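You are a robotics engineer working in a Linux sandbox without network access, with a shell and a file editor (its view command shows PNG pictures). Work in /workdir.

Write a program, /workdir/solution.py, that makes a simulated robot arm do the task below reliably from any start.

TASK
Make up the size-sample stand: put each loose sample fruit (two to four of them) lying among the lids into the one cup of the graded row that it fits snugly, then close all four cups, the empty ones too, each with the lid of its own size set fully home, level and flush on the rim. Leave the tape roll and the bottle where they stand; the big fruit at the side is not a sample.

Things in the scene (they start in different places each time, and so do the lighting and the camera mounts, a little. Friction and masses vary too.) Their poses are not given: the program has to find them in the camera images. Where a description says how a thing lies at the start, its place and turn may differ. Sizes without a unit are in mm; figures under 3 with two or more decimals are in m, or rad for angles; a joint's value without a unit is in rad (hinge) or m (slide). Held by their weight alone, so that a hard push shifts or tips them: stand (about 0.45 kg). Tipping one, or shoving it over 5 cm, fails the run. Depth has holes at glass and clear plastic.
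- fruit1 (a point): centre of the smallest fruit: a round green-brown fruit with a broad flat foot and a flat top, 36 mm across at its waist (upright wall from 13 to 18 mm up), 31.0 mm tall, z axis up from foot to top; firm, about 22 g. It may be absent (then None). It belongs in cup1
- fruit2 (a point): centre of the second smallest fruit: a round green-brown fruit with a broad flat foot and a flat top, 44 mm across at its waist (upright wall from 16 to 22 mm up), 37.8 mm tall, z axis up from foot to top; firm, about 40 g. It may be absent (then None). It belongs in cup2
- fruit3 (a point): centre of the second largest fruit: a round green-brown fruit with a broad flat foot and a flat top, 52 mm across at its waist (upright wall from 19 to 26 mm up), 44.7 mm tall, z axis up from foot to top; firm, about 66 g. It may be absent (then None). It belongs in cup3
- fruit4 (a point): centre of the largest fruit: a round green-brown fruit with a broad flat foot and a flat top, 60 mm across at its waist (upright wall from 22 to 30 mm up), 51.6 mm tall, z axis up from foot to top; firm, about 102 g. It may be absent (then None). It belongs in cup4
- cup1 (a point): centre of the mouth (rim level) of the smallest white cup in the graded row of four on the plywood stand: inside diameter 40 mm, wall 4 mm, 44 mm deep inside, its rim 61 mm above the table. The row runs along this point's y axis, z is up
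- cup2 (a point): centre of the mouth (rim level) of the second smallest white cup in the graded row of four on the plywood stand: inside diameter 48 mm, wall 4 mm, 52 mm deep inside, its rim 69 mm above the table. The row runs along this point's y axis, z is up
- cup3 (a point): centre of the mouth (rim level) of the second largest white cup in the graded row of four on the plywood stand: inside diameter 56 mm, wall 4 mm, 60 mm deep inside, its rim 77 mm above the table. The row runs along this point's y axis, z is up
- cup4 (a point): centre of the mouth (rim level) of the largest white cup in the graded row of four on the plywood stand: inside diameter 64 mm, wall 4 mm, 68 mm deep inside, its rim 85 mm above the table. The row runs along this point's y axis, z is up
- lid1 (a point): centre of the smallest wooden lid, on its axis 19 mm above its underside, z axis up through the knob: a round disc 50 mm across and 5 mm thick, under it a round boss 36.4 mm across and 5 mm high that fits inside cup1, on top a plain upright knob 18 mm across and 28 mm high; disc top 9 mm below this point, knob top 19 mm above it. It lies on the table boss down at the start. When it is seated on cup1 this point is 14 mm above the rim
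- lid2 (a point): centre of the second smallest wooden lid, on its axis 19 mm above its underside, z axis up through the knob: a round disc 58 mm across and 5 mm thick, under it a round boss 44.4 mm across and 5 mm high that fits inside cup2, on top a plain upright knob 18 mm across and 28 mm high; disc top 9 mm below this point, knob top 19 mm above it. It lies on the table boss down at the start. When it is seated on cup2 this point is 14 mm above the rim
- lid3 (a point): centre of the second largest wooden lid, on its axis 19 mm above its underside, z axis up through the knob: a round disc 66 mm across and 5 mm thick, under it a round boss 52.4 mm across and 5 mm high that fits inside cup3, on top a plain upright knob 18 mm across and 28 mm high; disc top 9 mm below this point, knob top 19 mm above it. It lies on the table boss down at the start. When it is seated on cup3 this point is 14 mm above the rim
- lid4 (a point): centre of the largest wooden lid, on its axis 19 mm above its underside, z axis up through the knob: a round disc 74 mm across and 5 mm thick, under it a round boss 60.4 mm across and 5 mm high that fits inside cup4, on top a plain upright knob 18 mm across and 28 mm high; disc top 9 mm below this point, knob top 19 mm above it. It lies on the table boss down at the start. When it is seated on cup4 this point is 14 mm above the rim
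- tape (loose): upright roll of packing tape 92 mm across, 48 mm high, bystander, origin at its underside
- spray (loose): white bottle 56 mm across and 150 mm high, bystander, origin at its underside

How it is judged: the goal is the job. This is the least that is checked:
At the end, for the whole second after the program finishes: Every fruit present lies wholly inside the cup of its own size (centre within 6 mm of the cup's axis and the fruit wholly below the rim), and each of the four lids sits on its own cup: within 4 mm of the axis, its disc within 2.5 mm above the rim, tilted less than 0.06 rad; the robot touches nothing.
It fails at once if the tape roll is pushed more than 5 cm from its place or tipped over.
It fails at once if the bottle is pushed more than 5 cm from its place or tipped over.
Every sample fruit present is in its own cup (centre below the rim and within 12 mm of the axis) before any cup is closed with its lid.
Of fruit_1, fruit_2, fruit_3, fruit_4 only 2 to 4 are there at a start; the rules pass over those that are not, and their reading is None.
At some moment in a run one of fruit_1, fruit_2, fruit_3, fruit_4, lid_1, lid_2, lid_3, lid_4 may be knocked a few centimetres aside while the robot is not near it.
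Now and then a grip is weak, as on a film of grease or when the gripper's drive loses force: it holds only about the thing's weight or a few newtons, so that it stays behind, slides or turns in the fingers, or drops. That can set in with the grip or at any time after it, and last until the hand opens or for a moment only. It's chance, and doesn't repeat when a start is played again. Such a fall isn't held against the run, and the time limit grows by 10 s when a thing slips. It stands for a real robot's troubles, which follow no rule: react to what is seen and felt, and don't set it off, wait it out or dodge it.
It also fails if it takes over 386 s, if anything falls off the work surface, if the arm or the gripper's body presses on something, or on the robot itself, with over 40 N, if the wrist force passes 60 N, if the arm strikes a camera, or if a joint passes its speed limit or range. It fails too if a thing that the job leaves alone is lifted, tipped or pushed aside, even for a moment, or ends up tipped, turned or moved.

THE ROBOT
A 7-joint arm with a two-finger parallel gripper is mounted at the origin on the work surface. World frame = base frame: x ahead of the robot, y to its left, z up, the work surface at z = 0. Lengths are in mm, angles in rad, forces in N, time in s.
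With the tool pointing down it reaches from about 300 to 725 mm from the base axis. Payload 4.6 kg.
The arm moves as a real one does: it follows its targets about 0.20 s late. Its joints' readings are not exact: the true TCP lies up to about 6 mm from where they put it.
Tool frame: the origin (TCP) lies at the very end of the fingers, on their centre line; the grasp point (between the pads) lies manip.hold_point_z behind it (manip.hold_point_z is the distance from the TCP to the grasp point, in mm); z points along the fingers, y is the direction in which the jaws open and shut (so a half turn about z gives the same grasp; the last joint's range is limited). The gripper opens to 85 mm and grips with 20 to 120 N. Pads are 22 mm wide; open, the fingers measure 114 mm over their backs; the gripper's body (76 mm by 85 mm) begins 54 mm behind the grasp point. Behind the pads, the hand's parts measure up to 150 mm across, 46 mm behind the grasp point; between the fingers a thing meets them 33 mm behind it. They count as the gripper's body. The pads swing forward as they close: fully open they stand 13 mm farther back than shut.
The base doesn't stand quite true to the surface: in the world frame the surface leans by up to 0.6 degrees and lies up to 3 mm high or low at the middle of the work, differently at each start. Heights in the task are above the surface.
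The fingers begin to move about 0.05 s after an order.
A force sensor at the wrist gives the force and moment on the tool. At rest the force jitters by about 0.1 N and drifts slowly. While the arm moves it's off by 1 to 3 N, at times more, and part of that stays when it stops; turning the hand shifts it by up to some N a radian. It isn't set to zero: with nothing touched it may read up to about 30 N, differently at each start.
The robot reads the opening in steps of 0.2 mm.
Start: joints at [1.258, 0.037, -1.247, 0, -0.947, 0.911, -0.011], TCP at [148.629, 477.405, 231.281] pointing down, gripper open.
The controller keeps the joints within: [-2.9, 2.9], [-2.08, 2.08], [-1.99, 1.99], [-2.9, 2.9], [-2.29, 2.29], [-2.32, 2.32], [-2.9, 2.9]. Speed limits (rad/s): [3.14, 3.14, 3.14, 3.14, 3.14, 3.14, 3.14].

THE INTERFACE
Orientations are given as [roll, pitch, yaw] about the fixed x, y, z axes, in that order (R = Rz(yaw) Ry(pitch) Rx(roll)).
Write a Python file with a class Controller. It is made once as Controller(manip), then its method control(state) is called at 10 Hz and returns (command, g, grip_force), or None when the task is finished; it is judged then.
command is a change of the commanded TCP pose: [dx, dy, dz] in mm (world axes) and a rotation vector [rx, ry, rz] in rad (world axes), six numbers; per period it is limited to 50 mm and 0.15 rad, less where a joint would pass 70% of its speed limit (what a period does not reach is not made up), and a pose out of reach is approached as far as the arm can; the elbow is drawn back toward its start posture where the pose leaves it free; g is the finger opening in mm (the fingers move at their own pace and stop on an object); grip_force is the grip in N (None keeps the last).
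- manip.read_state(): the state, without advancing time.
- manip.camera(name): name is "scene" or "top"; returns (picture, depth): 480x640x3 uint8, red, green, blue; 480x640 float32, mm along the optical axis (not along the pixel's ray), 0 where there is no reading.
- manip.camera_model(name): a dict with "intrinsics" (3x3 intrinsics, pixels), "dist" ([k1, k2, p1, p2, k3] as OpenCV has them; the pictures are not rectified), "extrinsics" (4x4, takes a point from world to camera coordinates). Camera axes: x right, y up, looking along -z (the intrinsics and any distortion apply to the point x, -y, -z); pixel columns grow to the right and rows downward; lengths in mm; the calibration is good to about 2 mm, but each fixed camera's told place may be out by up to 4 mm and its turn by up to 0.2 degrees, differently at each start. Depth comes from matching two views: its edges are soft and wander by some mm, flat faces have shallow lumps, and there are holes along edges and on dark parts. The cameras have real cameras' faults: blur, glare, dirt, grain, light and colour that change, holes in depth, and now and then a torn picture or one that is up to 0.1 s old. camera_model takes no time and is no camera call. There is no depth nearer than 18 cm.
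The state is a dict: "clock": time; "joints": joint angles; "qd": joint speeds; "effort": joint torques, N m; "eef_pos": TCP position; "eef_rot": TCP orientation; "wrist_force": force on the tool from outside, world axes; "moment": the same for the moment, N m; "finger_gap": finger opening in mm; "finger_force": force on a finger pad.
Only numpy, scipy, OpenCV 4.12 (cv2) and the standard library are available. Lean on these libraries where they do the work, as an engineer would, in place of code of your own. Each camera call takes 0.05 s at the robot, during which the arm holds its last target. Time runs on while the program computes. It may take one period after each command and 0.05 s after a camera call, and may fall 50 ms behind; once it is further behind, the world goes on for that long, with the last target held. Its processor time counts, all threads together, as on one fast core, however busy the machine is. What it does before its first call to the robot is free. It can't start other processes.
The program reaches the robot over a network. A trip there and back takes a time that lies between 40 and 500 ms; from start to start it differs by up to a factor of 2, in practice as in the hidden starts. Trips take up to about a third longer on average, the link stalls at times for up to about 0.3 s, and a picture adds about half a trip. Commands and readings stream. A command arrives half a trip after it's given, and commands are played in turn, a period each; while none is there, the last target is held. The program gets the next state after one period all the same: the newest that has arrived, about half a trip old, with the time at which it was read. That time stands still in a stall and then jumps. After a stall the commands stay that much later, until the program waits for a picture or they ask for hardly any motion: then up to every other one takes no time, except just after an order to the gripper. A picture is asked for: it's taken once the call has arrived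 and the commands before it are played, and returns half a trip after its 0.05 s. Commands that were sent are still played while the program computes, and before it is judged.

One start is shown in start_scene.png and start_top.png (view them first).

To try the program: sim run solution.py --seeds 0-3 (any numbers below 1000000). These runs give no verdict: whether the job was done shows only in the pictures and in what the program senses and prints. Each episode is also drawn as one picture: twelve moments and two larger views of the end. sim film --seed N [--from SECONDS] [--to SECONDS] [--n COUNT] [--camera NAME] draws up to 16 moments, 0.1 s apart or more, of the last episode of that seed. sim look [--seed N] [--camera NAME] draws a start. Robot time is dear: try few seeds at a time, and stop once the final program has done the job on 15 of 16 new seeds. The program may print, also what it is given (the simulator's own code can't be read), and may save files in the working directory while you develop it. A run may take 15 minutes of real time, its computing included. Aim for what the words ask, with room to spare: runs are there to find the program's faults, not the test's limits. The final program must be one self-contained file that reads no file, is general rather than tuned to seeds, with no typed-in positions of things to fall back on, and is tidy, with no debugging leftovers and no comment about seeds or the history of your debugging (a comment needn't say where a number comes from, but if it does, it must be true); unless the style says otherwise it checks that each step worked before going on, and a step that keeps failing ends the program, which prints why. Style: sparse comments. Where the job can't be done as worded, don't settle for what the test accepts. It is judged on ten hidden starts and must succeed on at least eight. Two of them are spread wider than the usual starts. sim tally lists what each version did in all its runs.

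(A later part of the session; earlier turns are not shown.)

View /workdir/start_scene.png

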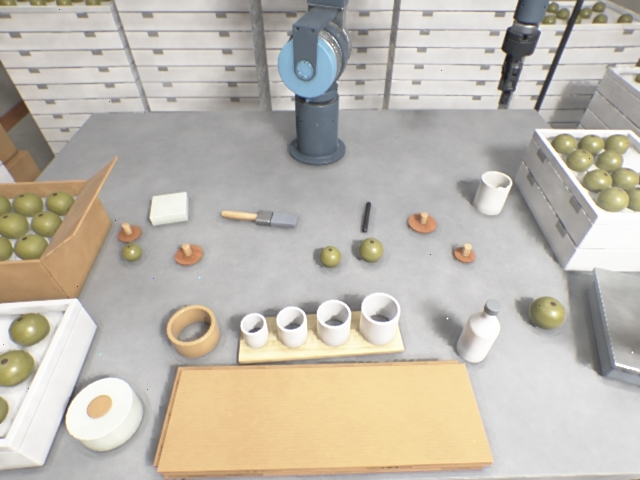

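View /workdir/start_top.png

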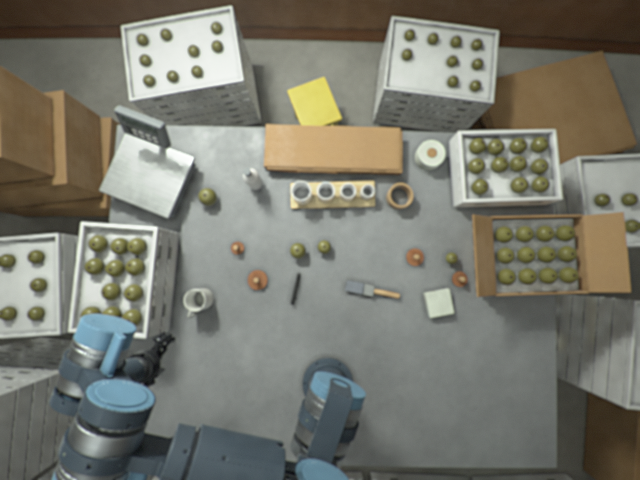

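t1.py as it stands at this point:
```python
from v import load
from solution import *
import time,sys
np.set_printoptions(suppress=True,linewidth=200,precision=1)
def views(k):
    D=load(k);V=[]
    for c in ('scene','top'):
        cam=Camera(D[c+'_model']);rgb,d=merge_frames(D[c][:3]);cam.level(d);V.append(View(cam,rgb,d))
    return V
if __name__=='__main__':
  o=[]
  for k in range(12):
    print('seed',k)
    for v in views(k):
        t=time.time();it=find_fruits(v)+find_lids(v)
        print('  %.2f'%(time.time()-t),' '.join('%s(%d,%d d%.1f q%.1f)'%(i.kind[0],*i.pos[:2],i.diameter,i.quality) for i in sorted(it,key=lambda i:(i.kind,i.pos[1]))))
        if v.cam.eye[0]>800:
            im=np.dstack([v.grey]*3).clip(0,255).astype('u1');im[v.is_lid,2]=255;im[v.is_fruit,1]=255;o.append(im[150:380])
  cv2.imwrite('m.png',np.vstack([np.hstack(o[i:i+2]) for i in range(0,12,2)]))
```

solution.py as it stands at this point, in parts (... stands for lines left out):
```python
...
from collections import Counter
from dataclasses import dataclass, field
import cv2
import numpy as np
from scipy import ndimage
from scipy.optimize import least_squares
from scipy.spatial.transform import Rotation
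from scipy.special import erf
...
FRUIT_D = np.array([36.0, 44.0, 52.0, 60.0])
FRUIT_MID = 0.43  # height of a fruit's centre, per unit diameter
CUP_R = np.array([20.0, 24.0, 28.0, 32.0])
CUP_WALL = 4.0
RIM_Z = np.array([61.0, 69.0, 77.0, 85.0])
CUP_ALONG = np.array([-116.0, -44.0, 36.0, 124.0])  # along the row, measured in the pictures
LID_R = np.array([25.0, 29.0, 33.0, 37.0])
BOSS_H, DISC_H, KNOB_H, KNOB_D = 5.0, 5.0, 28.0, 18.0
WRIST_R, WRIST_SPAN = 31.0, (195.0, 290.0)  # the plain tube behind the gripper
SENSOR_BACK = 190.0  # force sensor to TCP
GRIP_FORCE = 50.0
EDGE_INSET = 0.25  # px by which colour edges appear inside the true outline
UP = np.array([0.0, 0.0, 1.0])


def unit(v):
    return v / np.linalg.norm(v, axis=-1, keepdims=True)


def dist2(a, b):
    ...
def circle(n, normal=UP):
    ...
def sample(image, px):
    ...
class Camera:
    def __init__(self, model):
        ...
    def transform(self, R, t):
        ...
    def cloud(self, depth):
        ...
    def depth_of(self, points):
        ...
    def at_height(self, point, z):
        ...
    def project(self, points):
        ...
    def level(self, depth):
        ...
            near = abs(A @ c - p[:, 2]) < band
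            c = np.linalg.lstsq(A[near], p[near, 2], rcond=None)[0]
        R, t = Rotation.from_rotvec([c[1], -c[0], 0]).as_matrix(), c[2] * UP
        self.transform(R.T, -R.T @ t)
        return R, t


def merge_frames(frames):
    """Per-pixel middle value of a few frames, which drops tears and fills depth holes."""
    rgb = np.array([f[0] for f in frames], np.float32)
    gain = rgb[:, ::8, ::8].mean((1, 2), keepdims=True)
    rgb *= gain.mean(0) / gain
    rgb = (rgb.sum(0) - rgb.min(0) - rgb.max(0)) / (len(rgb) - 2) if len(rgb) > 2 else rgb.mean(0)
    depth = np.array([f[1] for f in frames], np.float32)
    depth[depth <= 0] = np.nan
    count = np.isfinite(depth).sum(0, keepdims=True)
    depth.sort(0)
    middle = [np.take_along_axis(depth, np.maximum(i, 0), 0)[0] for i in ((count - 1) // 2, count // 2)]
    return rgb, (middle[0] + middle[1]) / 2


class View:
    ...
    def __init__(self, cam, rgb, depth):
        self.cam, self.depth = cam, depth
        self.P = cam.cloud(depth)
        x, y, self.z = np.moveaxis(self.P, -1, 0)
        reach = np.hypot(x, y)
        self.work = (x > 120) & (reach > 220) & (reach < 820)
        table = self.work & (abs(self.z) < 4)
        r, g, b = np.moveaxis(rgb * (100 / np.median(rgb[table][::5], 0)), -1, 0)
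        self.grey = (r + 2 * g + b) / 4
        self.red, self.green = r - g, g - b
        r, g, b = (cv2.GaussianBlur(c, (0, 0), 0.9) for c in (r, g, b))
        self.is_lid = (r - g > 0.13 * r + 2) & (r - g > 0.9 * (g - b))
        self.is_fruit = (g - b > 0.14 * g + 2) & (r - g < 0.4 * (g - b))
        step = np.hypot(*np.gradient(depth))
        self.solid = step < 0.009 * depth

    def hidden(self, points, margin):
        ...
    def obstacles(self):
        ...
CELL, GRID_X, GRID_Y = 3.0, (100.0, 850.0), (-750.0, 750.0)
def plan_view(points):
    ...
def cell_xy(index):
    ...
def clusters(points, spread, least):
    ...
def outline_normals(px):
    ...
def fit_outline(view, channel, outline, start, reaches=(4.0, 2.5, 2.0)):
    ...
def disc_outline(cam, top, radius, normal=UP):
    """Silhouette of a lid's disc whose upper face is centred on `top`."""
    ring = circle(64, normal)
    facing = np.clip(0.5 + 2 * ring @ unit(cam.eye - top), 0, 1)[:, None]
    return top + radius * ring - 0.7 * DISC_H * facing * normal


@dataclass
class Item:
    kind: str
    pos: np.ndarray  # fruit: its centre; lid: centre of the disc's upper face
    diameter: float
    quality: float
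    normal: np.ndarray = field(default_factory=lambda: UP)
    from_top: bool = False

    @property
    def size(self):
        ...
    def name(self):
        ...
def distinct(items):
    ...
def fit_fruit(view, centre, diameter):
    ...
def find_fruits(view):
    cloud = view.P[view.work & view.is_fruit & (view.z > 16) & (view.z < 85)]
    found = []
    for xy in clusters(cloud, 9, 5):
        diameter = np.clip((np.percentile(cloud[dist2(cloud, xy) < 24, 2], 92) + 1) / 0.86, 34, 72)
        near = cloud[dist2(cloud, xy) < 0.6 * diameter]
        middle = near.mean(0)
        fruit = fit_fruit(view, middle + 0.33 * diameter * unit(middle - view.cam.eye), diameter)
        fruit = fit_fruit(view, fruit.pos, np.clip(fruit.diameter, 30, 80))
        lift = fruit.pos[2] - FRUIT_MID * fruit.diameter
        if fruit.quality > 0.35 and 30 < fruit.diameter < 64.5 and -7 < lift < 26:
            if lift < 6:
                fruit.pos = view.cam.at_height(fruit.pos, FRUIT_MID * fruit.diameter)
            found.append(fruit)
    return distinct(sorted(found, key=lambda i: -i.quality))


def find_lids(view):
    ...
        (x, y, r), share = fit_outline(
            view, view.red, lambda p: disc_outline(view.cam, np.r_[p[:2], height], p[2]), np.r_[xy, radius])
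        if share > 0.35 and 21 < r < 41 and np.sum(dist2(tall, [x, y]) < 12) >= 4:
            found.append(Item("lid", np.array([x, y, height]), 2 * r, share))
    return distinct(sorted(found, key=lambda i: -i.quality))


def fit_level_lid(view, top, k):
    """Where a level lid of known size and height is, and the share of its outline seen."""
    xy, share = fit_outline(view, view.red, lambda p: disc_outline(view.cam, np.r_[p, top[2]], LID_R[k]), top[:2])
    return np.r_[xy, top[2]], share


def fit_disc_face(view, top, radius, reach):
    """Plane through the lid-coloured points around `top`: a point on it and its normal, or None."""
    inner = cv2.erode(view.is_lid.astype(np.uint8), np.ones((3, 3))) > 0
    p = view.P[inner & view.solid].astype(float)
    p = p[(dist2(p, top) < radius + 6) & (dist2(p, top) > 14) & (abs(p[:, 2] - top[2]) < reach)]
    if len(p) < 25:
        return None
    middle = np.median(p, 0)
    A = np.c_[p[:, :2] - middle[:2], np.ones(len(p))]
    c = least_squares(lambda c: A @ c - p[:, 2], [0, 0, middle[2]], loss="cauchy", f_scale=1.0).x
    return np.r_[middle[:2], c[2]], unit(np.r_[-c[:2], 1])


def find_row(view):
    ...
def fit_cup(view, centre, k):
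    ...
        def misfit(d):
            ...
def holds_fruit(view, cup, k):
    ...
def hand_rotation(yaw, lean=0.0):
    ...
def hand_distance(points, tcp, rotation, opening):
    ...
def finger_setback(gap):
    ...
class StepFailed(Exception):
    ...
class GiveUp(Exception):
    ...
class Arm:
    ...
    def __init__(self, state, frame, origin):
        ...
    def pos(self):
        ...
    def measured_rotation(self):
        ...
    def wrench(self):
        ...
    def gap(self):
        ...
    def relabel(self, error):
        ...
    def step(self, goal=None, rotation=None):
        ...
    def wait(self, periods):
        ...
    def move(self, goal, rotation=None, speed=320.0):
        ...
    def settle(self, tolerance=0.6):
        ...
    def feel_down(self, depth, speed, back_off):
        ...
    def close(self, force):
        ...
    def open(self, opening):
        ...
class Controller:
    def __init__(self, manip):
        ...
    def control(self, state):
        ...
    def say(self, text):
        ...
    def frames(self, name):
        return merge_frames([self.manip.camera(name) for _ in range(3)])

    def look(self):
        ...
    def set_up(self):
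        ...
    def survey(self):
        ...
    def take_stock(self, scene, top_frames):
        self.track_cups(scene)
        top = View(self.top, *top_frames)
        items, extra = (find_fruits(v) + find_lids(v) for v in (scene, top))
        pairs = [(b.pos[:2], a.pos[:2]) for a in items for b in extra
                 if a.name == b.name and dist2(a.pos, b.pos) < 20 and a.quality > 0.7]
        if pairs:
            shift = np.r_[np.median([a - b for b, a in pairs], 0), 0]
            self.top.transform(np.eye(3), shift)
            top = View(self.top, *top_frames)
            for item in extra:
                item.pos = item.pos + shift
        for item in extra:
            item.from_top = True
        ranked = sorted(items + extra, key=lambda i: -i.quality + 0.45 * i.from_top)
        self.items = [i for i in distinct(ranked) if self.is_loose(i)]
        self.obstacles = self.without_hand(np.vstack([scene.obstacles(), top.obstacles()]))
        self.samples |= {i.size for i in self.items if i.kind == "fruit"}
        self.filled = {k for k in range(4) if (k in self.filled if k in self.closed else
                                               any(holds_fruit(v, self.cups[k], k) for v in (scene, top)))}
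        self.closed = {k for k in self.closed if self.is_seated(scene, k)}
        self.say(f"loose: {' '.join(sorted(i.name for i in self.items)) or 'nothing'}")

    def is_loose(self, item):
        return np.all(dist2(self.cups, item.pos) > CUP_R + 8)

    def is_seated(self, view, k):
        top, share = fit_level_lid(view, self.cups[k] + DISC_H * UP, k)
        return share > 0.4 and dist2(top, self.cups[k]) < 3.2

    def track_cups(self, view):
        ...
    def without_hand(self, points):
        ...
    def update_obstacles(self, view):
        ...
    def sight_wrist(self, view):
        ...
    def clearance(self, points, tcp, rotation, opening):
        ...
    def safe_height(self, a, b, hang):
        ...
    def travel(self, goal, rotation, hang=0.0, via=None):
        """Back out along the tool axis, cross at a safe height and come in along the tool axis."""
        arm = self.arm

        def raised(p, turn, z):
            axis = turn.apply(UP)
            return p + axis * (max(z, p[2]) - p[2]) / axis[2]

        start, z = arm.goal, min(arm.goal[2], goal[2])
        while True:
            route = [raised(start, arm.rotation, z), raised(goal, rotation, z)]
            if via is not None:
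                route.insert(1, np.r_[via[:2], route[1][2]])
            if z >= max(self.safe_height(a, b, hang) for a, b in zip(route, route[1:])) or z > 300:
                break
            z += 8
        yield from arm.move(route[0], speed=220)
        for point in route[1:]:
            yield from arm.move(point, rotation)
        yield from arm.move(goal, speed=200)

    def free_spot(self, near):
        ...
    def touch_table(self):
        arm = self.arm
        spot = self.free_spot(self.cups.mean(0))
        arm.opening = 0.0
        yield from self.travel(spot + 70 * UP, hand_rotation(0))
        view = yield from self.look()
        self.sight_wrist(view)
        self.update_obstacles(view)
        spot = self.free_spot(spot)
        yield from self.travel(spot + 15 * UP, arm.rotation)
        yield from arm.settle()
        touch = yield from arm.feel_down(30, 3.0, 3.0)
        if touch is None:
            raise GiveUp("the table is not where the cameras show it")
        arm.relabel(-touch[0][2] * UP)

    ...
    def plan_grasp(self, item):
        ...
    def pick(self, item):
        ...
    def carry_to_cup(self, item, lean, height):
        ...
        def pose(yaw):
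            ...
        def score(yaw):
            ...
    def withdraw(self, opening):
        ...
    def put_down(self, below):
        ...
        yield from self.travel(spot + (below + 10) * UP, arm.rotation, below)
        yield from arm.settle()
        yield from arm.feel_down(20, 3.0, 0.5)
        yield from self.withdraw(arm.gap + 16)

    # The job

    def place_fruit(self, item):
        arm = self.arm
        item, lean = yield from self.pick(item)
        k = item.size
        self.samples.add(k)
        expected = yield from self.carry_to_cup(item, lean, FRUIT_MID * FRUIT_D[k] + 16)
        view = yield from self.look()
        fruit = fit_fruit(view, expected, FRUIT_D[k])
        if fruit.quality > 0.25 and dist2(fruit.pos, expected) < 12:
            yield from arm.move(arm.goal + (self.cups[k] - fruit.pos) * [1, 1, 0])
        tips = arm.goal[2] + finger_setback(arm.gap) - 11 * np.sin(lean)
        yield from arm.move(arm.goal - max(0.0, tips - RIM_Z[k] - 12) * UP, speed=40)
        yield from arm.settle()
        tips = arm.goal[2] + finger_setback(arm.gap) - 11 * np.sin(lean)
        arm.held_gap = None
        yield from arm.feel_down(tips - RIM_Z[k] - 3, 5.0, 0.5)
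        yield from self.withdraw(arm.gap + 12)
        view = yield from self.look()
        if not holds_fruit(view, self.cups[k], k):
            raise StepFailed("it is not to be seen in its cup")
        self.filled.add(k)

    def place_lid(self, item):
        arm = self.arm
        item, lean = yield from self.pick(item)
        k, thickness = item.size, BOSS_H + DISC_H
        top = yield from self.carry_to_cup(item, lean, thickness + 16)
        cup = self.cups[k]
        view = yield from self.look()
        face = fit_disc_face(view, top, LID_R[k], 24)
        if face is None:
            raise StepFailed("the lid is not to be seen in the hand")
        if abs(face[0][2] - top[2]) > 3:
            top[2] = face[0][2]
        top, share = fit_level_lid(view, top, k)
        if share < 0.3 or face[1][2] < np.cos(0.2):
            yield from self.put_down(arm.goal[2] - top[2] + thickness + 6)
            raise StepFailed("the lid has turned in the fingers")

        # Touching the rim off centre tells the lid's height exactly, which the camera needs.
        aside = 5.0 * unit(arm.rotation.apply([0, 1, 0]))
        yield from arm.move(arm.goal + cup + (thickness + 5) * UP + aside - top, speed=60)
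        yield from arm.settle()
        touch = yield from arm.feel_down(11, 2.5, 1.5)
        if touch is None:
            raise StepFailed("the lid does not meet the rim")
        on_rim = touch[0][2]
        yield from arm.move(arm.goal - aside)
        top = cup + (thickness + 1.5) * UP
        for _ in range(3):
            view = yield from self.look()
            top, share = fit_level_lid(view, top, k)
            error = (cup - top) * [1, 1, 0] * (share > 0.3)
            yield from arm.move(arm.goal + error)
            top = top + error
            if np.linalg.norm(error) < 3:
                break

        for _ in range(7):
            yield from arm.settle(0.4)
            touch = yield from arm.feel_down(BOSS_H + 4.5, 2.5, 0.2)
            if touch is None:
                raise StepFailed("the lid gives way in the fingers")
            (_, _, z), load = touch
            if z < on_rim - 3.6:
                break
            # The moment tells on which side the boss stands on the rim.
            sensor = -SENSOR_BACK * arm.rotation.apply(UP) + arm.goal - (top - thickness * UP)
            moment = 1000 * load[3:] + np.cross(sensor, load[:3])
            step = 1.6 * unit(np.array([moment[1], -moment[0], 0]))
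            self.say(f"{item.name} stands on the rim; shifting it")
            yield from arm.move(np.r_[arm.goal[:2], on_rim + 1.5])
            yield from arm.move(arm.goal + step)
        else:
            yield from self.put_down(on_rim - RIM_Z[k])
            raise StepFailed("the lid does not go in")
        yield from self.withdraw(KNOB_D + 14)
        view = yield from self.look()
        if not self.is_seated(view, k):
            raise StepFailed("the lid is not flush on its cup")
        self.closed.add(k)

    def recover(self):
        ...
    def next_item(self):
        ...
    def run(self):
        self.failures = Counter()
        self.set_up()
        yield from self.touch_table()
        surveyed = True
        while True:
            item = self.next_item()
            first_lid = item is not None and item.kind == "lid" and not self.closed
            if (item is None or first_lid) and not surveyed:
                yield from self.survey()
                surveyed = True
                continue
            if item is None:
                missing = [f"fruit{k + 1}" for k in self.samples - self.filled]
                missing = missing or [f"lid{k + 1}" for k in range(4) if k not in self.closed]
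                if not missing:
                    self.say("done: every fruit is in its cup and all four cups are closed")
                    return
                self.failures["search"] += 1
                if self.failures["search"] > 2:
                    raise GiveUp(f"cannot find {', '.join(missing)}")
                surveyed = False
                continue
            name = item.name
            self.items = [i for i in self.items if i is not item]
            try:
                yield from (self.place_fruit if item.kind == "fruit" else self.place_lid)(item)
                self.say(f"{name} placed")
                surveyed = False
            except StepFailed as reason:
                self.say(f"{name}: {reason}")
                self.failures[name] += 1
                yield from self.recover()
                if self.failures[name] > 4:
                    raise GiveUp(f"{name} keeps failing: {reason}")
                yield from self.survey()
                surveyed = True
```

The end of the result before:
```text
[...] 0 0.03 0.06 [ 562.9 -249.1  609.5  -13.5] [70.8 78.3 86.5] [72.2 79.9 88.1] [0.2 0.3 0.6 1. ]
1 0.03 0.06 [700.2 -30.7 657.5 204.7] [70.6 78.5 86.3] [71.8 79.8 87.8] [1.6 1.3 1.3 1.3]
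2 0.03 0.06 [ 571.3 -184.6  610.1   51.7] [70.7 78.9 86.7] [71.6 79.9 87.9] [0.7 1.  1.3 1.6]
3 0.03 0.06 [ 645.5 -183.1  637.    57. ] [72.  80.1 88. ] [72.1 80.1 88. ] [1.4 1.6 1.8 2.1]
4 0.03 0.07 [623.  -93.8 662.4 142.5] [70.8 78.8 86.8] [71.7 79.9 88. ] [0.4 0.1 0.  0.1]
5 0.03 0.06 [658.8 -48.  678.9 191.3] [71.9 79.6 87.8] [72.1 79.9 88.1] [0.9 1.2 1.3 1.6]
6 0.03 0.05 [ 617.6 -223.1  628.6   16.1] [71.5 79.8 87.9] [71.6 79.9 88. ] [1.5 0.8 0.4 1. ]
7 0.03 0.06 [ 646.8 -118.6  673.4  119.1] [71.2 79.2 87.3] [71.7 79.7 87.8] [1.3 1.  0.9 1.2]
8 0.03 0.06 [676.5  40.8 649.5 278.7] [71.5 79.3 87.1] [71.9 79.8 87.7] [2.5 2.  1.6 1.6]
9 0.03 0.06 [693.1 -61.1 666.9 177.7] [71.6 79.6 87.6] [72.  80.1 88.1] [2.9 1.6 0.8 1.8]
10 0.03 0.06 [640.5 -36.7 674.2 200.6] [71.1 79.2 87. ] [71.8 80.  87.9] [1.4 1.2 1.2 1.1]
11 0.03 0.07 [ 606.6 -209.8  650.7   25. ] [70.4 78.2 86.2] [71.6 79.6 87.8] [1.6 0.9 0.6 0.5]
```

```bash
cd /workdir; cat > t4.py <<'E'
from t1 import *
np.set_printoptions(precision=3)
for k in range(0,12,2):
  for c in ('scene','top'):
    D=load(k);rgb,d=merge_frames(D[c]);hp=lambda a:cv2.GaussianBlur(a,(0,0),1)-cv2.GaussianBlur(a,(0,0),3)
    g=hp(rgb[...,1]);gy,gx=np.gradient(g);v,u=np.mgrid[:480,:640];rad=gx*(u-320)+gy*(v-240)
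    m=cv2.blur(rgb.max(2)-rgb.min(2),(7,7))<22
    print(k,c,[np.linalg.lstsq(np.c_[g[m],rad[m]/1000,gx[m],gy[m]],hp(rgb[...,i])[m],rcond=None)[0] for i in (0,2)])
for k in range(12):
  for v in views(k)[:1]:
    cloud=v.P[v.work&v.is_fruit&(v.z>16)&(v.z<85)];o=[]
    for xy in clusters(cloud,9,5):
        near=cloud[dist2(cloud,xy)<24];d=(np.percentile(near[:,2],92)+1)/.86
        if d>85 or xy[1]<-500: continue
        near=cloud[dist2(cloud,xy)<.6*d];m=near.mean(0);f=fit_fruit(v,m+.33*d*unit(m-v.cam.eye),d);f=fit_fruit(v,f.pos,f.diameter)
        o.append('y%d h%.1f d%.1f lift%.1f'%(xy[1],d,f.diameter,f.pos[2]-.43*f.diameter))
    print(k,' | '.join(o))
E
python3 t4.py
```

```text
0 scene [array([ 0.972, -0.675,  0.   , -0.018]), array([0.943, 1.626, 0.009, 0.026])]
0 top [array([ 0.97 ,  0.261, -0.002, -0.004]), array([0.999, 0.973, 0.005, 0.012])]
2 scene [array([ 0.969, -0.711, -0.002, -0.015]), array([0.948, 1.676, 0.003, 0.032])]
2 top [array([ 0.962,  0.22 , -0.007, -0.007]), array([ 0.949,  0.886, -0.005,  0.017])]
4 scene [array([ 0.974, -0.719,  0.001, -0.021]), array([ 0.968,  1.693, -0.   ,  0.029])]
4 top [array([ 0.962,  0.157, -0.013, -0.007]), array([1.02 , 1.097, 0.009, 0.019])]
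6 scene [array([ 0.982, -0.677,  0.006, -0.019]), array([0.943, 1.613, 0.014, 0.039])]
6 top [array([ 0.976,  0.232,  0.005, -0.001]), array([ 0.976,  0.867, -0.01 ,  0.003])]
8 scene [array([ 0.973, -0.728, -0.001, -0.027]), array([ 0.967,  1.741, -0.01 ,  0.048])]
8 top [array([ 0.968,  0.265,  0.005, -0.011]), array([ 0.986,  0.868, -0.012,  0.016])]
10 scene [array([ 0.974, -0.709,  0.003, -0.024]), array([0.951, 1.634, 0.002, 0.034])]
10 top [array([ 0.975,  0.243, -0.006, -0.011]), array([1.014, 0.954, 0.012, 0.016])]
0 y451 h68.5 d70.2 lift-0.7 | y-379 h60.9 d58.2 lift2.0 | y403 h51.2 d53.7 lift-0.1 | y430 h43.7 d44.9 lift0.1 | y-295 h35.7 d35.0 lift-0.4
1 y433 h67.4 d68.9 lift-1.0 | y4 h59.6 d60.2 lift-0.7 | y-283 h43.1 d44.4 lift-1.2 | y-475 h36.8 d36.7 lift-1.3 | y169 h39.8 d39.7 lift-3.2 | y85 h48.2 d49.2 lift-22.3 | y70 h47.4 d48.5 lift-22.8 | y10 h52.2 d79.1 lift-46.8 | y148 h42.6 d53.2 lift-25.3 | y-52 h45.9 d46.1 lift-12.2 | y235 h28.6 d54.5 lift-18.4
2 y415 h67.7 d68.7 lift-0.5 | y109 h61.4 d61.4 lift-1.4 | y451 h52.1 d53.6 lift-1.8 | y-166 h35.0 d36.3 lift-1.1
3 y436 h69.1 d69.3 lift-1.1 | y-346 h61.4 d60.0 lift-0.3 | y325 h53.3 d53.3 lift-1.1 | y-160 h43.7 d43.5 lift0.3 | y-253 h34.2 d34.7 lift-0.8
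4 y-310 h59.7 d59.4 lift-0.1 | y352 h53.5 d54.2 lift-1.3 | y433 h65.3 d71.3 lift-2.5 | y-409 h43.3 d43.5 lift-1.1 | y232 h36.2 d36.5 lift-0.7
5 y430 h68.7 d68.6 lift-0.2 | y-466 h60.4 d61.6 lift-2.4 | y-277 h53.0 d52.1 lift-0.2 | y295 h44.0 d43.8 lift-0.5 | y394 h34.8 d35.7 lift-1.2
6 y202 h59.7 d60.7 lift0.4 | y-250 h52.5 d51.2 lift0.2 | y427 h64.9 d54.0 lift6.8 | y283 h44.6 d44.7 lift-0.9 | y262 h35.7 d35.2 lift0.4
7 y361 h60.7 d61.9 lift-1.4 | y-379 h51.8 d51.2 lift0.1 | y259 h44.2 d45.1 lift-0.7 | y445 h68.4 d68.8 lift-2.3 | y-250 h35.9 d35.3 lift0.3
8 y418 h58.8 d63.3 lift-2.5 | y-451 h51.9 d50.4 lift0.1 | y-13 h44.8 d44.0 lift0.6 | y430 h63.9 d66.3 lift-31.4
9 y-310 h61.7 d60.3 lift-0.9 | y76 h52.8 d52.6 lift-1.0 | y430 h65.9 d45.4 lift16.5 | y382 h40.4 d35.2 lift2.5
10 y424 h67.3 d68.9 lift-0.9 | y427 h51.5 d55.0 lift-2.2 | y-367 h44.3 d43.3 lift0.2 | y91 h36.4 d36.0 lift0.7
11 y418 h66.4 d68.5 lift-1.5 | y307 h43.9 d45.1 lift-0.5 | y-280 h51.2 d51.7 lift-0.8
```

```bash
cd /workdir; python3 - <<'E'
s=open('solution.py').read()
def R(a,b):
    global s
    assert s.count(a)==1,a
    s=s.replace(a,b)
R("def merge_frames(frames):","def merge_frames(frames, fringe):")
R("    depth = np.array([f[1]","""    for channel, f in zip((0, 2), fringe):
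        rgb[..., channel] = cv2.warpAffine(rgb[..., channel], cv2.getRotationMatrix2D((320, 240), 0, 1 + f),
                                           (640, 480), flags=cv2.INTER_CUBIC)
    depth = np.array([f[1]""")
R("for _ in range(3)])\n\n    def look","for _ in range(3)], FRINGE[name])\n\n    def look")
R("GRIP_FORCE = 50.0\n","""GRIP_FORCE = 50.0
FRINGE = {"scene": (-0.0007, 0.0017), "top": (0.0002, 0.0010)}  # lens colour error: red and blue scale
""")
R("""    cloud = view.P[view.work & view.is_fruit & (view.z > 16) & (view.z < 85)]
""","""    \"\"\"Fruits of a sample size, by outline and by height; the big fruit and those in crates are not.\"\"\"
    cloud = view.P[view.is_fruit & (view.z > 16) & (view.z < 85) & view.work]
""")
R("""        diameter = np.clip((np.percentile(cloud[dist2(cloud, xy) < 24, 2], 92) + 1) / 0.86, 34, 72)
""","""        height = np.percentile(cloud[dist2(cloud, xy) < 24, 2], 92) + 1
        diameter = np.clip(height / (2 * FRUIT_MID), 34, 72)
""")
R("""        if fruit.quality > 0.35 and 30 < fruit.diameter < 64.5 and -7 < lift < 26:
            if lift < 6:
                fruit.pos = view.cam.at_height(fruit.pos, FRUIT_MID * fruit.diameter)
            found.append(fruit)
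""","""        fruit.raised = lift > 6
        by_height = (height - lift * fruit.raised) / (2 * FRUIT_MID)
        if (fruit.quality > 0.4 and -7 < lift < 26 and abs(by_height - fruit.diameter) < 9
                and 30 < fruit.diameter < 65.5 and fruit.diameter + by_height < 128 and dist2(fruit.pos, UP) < REACH):
            if not fruit.raised:
                fruit.pos = view.cam.at_height(fruit.pos, FRUIT_MID * fruit.diameter)
            found.append(fruit)
""")
R("    from_top: bool = False\n","    from_top: bool = False\n    raised: bool = False\n")
R("GRIP_FORCE = 50.0\n","GRIP_FORCE = 50.0\nREACH = 770.0\n")
R("(reach < 820)","(reach < REACH + 60)")
R("""        ranked = sorted(items + extra, key=lambda i: -i.quality + 0.45 * i.from_top)
        self.items = [i for i in distinct(ranked) if self.is_loose(i)]
""","""        extra = [i for i in extra if i.quality > 0.6]
        ranked = distinct(sorted(items + extra, key=lambda i: -i.quality + 0.45 * i.from_top))
        self.items = [i for i in ranked if self.is_loose(i)]
""")
R("        return np.all(dist2(self.cups, item.pos) > CUP_R + 8)","""        if item.kind == "fruit" and item.raised and item.size not in self.samples - self.filled:
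            return False
        return np.all(dist2(self.cups, item.pos) > CUP_R + 8)""")
R("        arm = self.arm\n        arm.goal, arm.rotation = arm.goal, arm.rotation\n","        arm = self.arm\n")
open('solution.py','w').write(s)
E
sed -i 's/merge_frames(D\[c\]\[:3\])/merge_frames(D[c][:3],FRINGE[c])/' t1.py; python3 t1.py | cut -c1-130
cat > tail.py <<'E'

import os as _os, pickle as _pk, sys as _sys, traceback as _tb
_C=Controller; _ctl=None
def _wrap(name):
    f=globals()[name]
    def g(*a,**k):
        r=f(*a,**k)
        if _sys._getframe(1).f_code.co_name in('place_lid','place_fruit','is_seated','seat_lid','locate_held_lid'):
            if name=='fit_level_lid': print('      lid-cup',np.round(r[0]-_ctl.cups[a[2]],2),'share %.2f'%r[1],'pic',len(_ctl.pics)-1)
            elif name=='fit_fruit': print('      fruit',np.round(r.pos-a[1],1),'q %.2f d %.1f'%(r.quality,r.diameter))
            elif r is not None: print('      face dz %.1f'%(r[0][2]-a[1][2]),np.round(r[1],2))
        return r
    globals()[name]=g
for _n in('fit_level_lid','fit_fruit','fit_disc_face'): _wrap(_n)
_rel=Arm.relabel
def _r(s,e): print('      relabel',np.round(e,1),'at',np.round(s.goal)); _rel(s,e)
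Arm.relabel=_r
_fd=Arm.feel_down
def _f(s,*a):
    r=yield from _fd(s,*a)
    if r is not None: print('      touch z %.2f'%r[0][2],np.round(r[1],2))
    return r
Arm.feel_down=_f
class Controller(_C):
    def __init__(s,m):
        global _ctl
        _C.__init__(s,m); _ctl=s; s.pics=[]; s.log=[]
    def frames(s,name):
        r=_C.frames(s,name)
        c=getattr(s,name)
        s.pics.append((name,s.state['clock'],r[0].astype('f2'),r[1].astype('f2') if 0 else r[1],c.R.copy(),c.eye.copy(),None if s.cups is None else s.cups.copy()))
        return r
    def plan_grasp(s,i):
        r=_C.plan_grasp(s,i)
        if r[3]>0 or abs(r[1].as_euler('xyz')[2])>.1: print('      plan',i.name,np.round(i.pos),np.round(np.degrees(r[1].as_euler('xyz')[1:])),r[2])
        return r
    def control(s,st):
        try: r=_C.control(s,st)
        except Exception: print(_tb.format_exc()); r=None
        if s.arm: s.log.append(np.r_[st['clock'],s.arm.goal,s.arm.pos,st['wrist_force'],st['moment'],st['finger_gap'],st['finger_force'],s.arm.opening,st['joints']])
        if r is None or st['clock']>380:
            n='d/r%d.pkl'%_os.getpid(); print(n)
            _pk.dump((s.pics,np.array(s.log),{c:s.manip.camera_model(c) for c in('scene','top')}),open(n,'wb')); return None
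        return r
E
cat > dev.sh <<'E'
cat solution.py tail.py $2 > dev.py; sim run dev.py --seeds $1
E
time sh dev.sh 3
```

```text
seed 0
  0.18 f(411,-392 d61.8 q0.6) f(450,-297 d37.2 q0.8) f(471,416 d52.2 q0.9) f(566,439 d44.5 q0.8) l(414,-128 d73.7 q1.0) l(483,3 d6
  0.11 f(419,-390 d60.5 q1.0) f(457,-295 d36.6 q1.0) l(421,-127 d75.9 q1.0) l(491,5 d68.0 q1.0) l(559,99 d51.4 q1.0) l(476,111 d59
seed 1
  0.16 f(483,-479 d36.9 q1.0) f(487,-286 d43.9 q1.0) f(510,4 d60.2 q1.0) l(512,-391 d66.4 q0.9) l(377,269 d49.8 q0.9) l(506,306 d5
  0.23 f(479,-474 d38.0 q1.0) f(485,-281 d44.5 q1.0) f(506,11 d60.4 q1.0) l(507,-386 d67.6 q1.0) l(371,276 d52.3 q1.0) l(502,313 d
seed 2
  0.11 f(455,-166 d36.5 q1.0) f(463,111 d61.1 q1.0) f(467,460 d54.2 q0.8) l(556,-420 d49.4 q0.8) l(468,-253 d58.2 q0.9) l(439,10 d
  0.10 f(461,-166 d36.8 q1.0) f(467,111 d59.8 q0.9) f(470,459 d53.1 q1.0) l(560,-422 d51.0 q1.0) l(473,-254 d58.8 q1.0) l(444,8 d6
seed 3
  0.11 f(511,-356 d62.3 q0.9) f(360,-255 d33.6 q0.9) f(534,-163 d45.1 q0.9) f(548,335 d52.9 q0.8) l(454,-161 d57.9 q0.9) l(472,115
  0.09 f(510,-357 d60.0 q1.0) f(364,-257 d37.2 q1.0) f(535,-164 d44.1 q1.0) f(548,334 d50.3 q0.9) l(455,-163 d58.4 q1.0) l(474,112
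seed 4
  0.12 f(513,-417 d44.5 q0.8) f(482,-318 d62.2 q0.8) f(384,234 d35.7 q0.8) f(446,360 d52.1 q0.8) l(485,-208 d65.7 q0.9) l(445,-106
  0.11 f(510,-420 d44.9 q1.0) f(477,-319 d60.3 q1.0) f(384,235 d35.7 q1.0) f(446,363 d50.8 q0.8) l(483,-210 d67.4 q1.0) l(443,-107
seed 5
  0.13 f(453,-476 d62.0 q0.7) f(514,-283 d51.5 q0.8) f(455,302 d43.2 q0.9) f(505,401 d35.1 q0.9) l(398,-203 d66.2 q0.9) l(539,7 d5
  0.09 f(449,-476 d61.1 q1.0) f(514,-282 d52.2 q1.0) f(458,305 d43.9 q1.0) f(510,405 d34.6 q1.0) l(396,-202 d67.6 q1.0) l(539,9 d5
seed 6
  0.17 f(377,-254 d51.7 q0.8) f(519,210 d60.5 q0.7) f(411,270 d37.5 q0.7) f(538,290 d45.6 q0.9) l(494,-461 d50.2 q0.8) l(497,-212 
  0.18 f(374,-255 d52.6 q1.0) f(515,209 d58.6 q1.0) f(406,268 d35.6 q1.0) f(531,289 d42.9 q1.0) l(490,-461 d50.6 q1.0) l(495,-214 
seed 7
  0.12 f(477,-387 d53.0 q0.8) f(496,-254 d34.9 q0.9) f(633,266 d44.4 q0.9) f(426,373 d60.0 q0.8) l(366,-300 d65.6 q0.9) l(547,-188
  0.08 f(476,-389 d52.1 q1.0) f(498,-257 d37.2 q1.0) f(631,266 d42.8 q1.0) f(423,373 d57.0 q0.9) l(365,-304 d66.6 q1.0) l(547,-191
seed 8
  0.11 f(462,-460 d54.4 q0.9) f(539,-13 d44.0 q0.9) f(492,431 d60.9 q0.9) l(404,-147 d73.9 q1.0) l(537,85 d49.8 q0.9) l(467,183 d6
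  0.10 f(457,-463 d52.5 q1.0) f(536,-13 d44.2 q1.0) f(486,434 d61.1 q0.9) l(400,-149 d75.4 q1.0) l(534,84 d50.9 q1.0) l(464,182 d6
seed 9
  0.11 f(638,-321 d61.5 q0.9) f(525,80 d52.7 q0.9) f(591,390 d33.8 q0.7) l(418,-310 d58.0 q0.9) l(502,-44 d49.0 q0.9) l(443,184 d7
  0.09 f(644,-319 d59.4 q1.0) f(534,82 d51.8 q0.9) f(601,387 d33.6 q0.8) l(424,-310 d58.4 q1.0) l(509,-45 d50.9 q1.0) l(451,182 d7
seed 10
  0.10 f(417,-373 d42.9 q0.8) f(483,91 d36.0 q1.0) f(360,435 d52.7 q0.9) l(618,-282 d58.1 q0.9) l(467,-97 d49.7 q0.9) l(428,182 d6
  0.08 f(415,-377 d44.4 q1.0) f(482,89 d36.2 q1.0) f(359,436 d53.5 q1.0) l(615,-286 d59.4 q1.0) l(465,-100 d50.9 q1.0) l(427,179 d
seed 11
  0.11 f(408,-288 d53.6 q0.9) f(554,313 d44.8 q0.8) l(511,-413 d65.4 q0.9) l(414,-170 d49.5 q0.9) l(508,151 d57.3 q0.9) l(454,398 
  0.06 f(402,-286 d51.8 q1.0) l(507,-413 d67.1 q1.0) l(410,-170 d50.7 q1.0) l(504,152 d58.0 q1.0)
seed 3: stopped at 238.44 s: the program stopped with an error, or used up its computing time (238.44 s, 2.43 s of it while the program computed)
  peaks (forces smoothed over 0.04 s; joint_speed as a share of its limit): {'wrist_N': 29.9, 'joint_speed': 0.28}
  printed:
    Traceback (most recent call last):
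      File "/workdir/dev.py", line 948, in control
        _pk.dump((s.pics,np.array(s.log),{c:s.manip.camera_model(c) for c in('scene','top')}),open(n,'wb')); return None
        ~~~~~~~~^^^^^^^^^^^^^^^^^^^^^^^^^^^^^^^^^^^^^^^^^^^^^^^^^^^^^^^^^^^^^^^^^^^^^^^^^^^^^^^^^^^^^^^^^^^
    OSError: [Errno 27] File too large
       0.0 s  loose: fruit1 fruit2 fruit3 fruit4 lid1 lid2 lid3 lid4
          relabel [ 0.2 -0.3  0. ] at [522. -64.  70.]
          touch z -1.24 [-7.610e+00  6.700e-01  2.435e+01  1.800e-01  1.510e+00  1.000e-02]
          relabel [0.  0.  1.2] at [522. -64.   2.]
          relabel [-0.9  0.1  0. ] at [ 361. -255.   81.]
          fruit [ 2.3 -1.9  1.1] q 0.46 d 36.1
      37.7 s  fruit1 placed
          relabel [0.3 0.4 0. ] at [ 534. -163.   85.]
          fruit [ 0.2 -0.3 -0.7] q 0.48 d 42.2
      57.0 s  fruit2 placed
          plan fruit3 [548. 336.  23.] [  0. -15.] 74.0
          relabel [0.1 0.5 0. ] at [548. 336.  87.]
          fruit [0.2 0.  1.1] q 0.69 d 49.5
      79.6 s  fruit3 placed
          relabel [-0.6 -0.9  0. ] at [ 512. -357.   90.]
          fruit [-1.5  2.4 -1. ] q 0.67 d 58.7
     102.2 s  fruit4 placed
     107.5 s  loose: lid1 lid2 lid3 lid4
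          relabel [1.2 0.4 0. ] at [473. 115.  92.]
          face dz 0.2 [-0.02  0.04  1.  ]
          lid-cup [-0.52 -1.44 26.  ] share 0.58 pic 18
          touch z 76.97 [-3.35  3.09 12.27  0.48  0.63 -0.02]
          lid-cup [ 0.46 -0.04 11.5 ] share 0.64 pic 19
          touch z 72.10 [-4.760e+00  3.000e-01  1.465e+01  1.600e-01  8.600e-01  1.000e-02]
          lid-cup [ 0.14 -0.06  5.  ] share 0.88 pic 20
     139.3 s  lid1 placed
          relabel [-0.3 -0.3  0. ] at [ 454. -162.   92.]
          face dz 0.6 [ 0.06 -0.03  1.  ]
          lid-cup [-1.23 -0.15 26.  ] share 0.64 pic 22
          touch z 85.54 [-3.91  2.58 13.64  0.3   0.75 -0.02]
          lid-cup [ 0.06 -0.06 11.5 ] share 0.56 pic 23
          touch z 80.58 [-5.97  0.34 15.51  0.04  1.08 -0.  ]
          lid-cup [ 0.49 -0.77  5.  ] share 0.86 pic 24
     166.3 s  lid2 placed
          relabel [-1.2 -0.2  0. ] at [400. 189.  92.]
          face dz 1.8 [ 0.04 -0.01  1.  ]
          lid-cup [-1.65  0.18 26.  ] share 0.80 pic 26
          touch z 92.97 [-3.69e+00  1.61e+00  1.26e+01  1.80e-01  6.40e-01 -1.00e-02]
          lid-cup [ 1.16 -0.14 11.5 ] share 0.78 pic 27
          touch z 92.72 [-4.240e+00 -4.400e-01  1.067e+01 -1.000e-02  6.300e-01  1.000e-02]
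     191.7 s  lid3 stands on the rim; shifting it
          touch z 88.11 [-5.580e+00  6.000e-02  1.667e+01  6.000e-02  1.020e+00  1.000e-02]
          lid-cup [-0.43 -0.43  5.  ] share 0.89 pic 28
     198.9 s  lid3 placed
          relabel [ 0.4 -0.1  0. ] at [349. 429.  92.]
          face dz 0.6 [0.03 0.02 1.  ]
          lid-cup [ 1.39  1.21 26.  ] share 0.84 pic 30
          touch z 101.29 [-3.51  2.07 12.23  0.18  0.62 -0.02]
          lid-cup [ 0.44  0.1  11.5 ] share 0.83 pic 31
          touch z 96.40 [-6.130e+00 -6.100e-01  2.005e+01 -7.000e-02  1.140e+00  1.000e-02]
          lid-cup [ 0.52 -0.13  5.  ] share 0.95 pic 32
     230.2 s  lid4 placed
          lid-cup [-0.02 -0.19  5.  ] share 0.86 pic 34
          lid-cup [ 0.46 -0.79  5.  ] share 0.86 pic 34
          lid-cup [-0.46 -0.33  5.  ] share 0.91 pic 34
          lid-cup [ 0.75 -0.25  5.  ] share 0.95 pic 34
     235.5 s  loose: nothing
     235.5 s  done: every fruit is in its cup and all four cups are closed
    d/r5869.pkl
seed 3 drawn, picture: /workdir/pics/film_14_3.png
1 run

real	6m35.169s
user	0m0.024s
sys	0m0.015s
```

View /workdir/pics/film_14_3.png

```bash
cd /workdir; ls -la d/r*; rm d/r*; cat > t5.py <<'E'
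from t1 import *
for f in (0,.5,1):
  E=[];L=[]
  for k in range(12):
    D=load(k);cam=Camera(D['scene_model']);rgb,d=merge_frames(D['scene'][:3],np.array(FRINGE['scene'])*f);cam.level(d);v=View(cam,rgb,d)
    E+=[(i.diameter-FRUIT_D[i.size],i.quality) for i in find_fruits(v)];L+=[(i.diameter-2*LID_R[i.size],i.quality) for i in find_lids(v)]
  np.set_printoptions(precision=2);print(f,len(E),np.mean(E,0),np.std(E,0),np.abs(E).max(0),len(L),np.mean(L,0),np.std(L,0))
E
python3 t5.py
```

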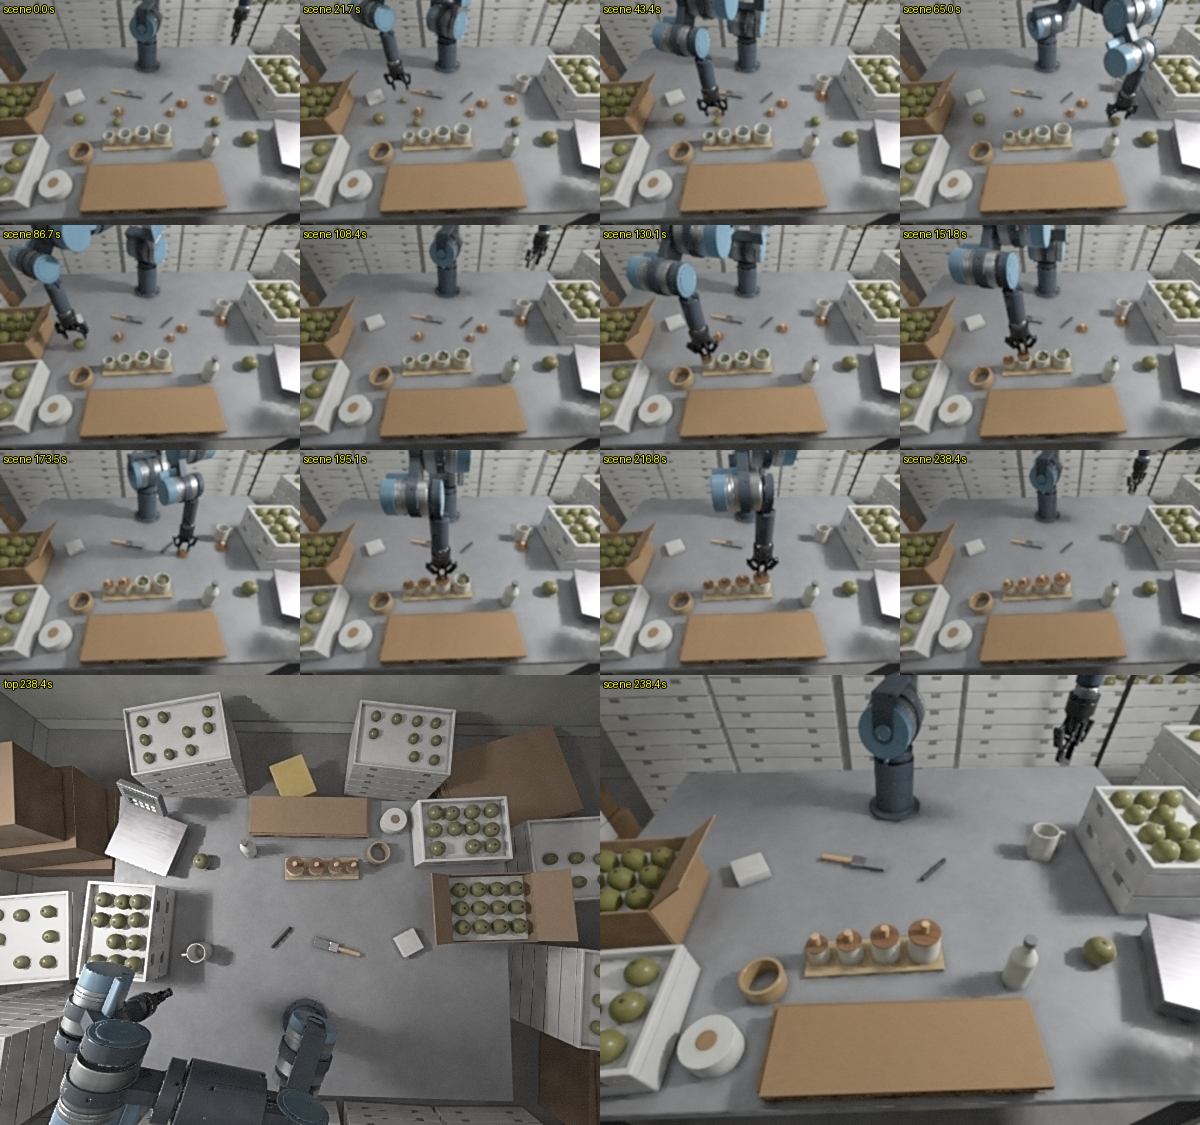

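```text
-rw-r--r-- 1 agent agent 67108864 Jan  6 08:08 d/r5869.pkl
0 41 [0.32 0.9 ] [1.17 0.09] [3.35 1.  ] 48 [-0.16  0.9 ] [0.36 0.05]
0.5 41 [-0.06  0.88] [0.95 0.09] [1.89 1.  ] 48 [-0.13  0.91] [0.32 0.05]
1 41 [0.53 0.85] [1.12 0.09] [2.41 1.  ] 48 [-0.18  0.9 ] [0.36 0.06]
```

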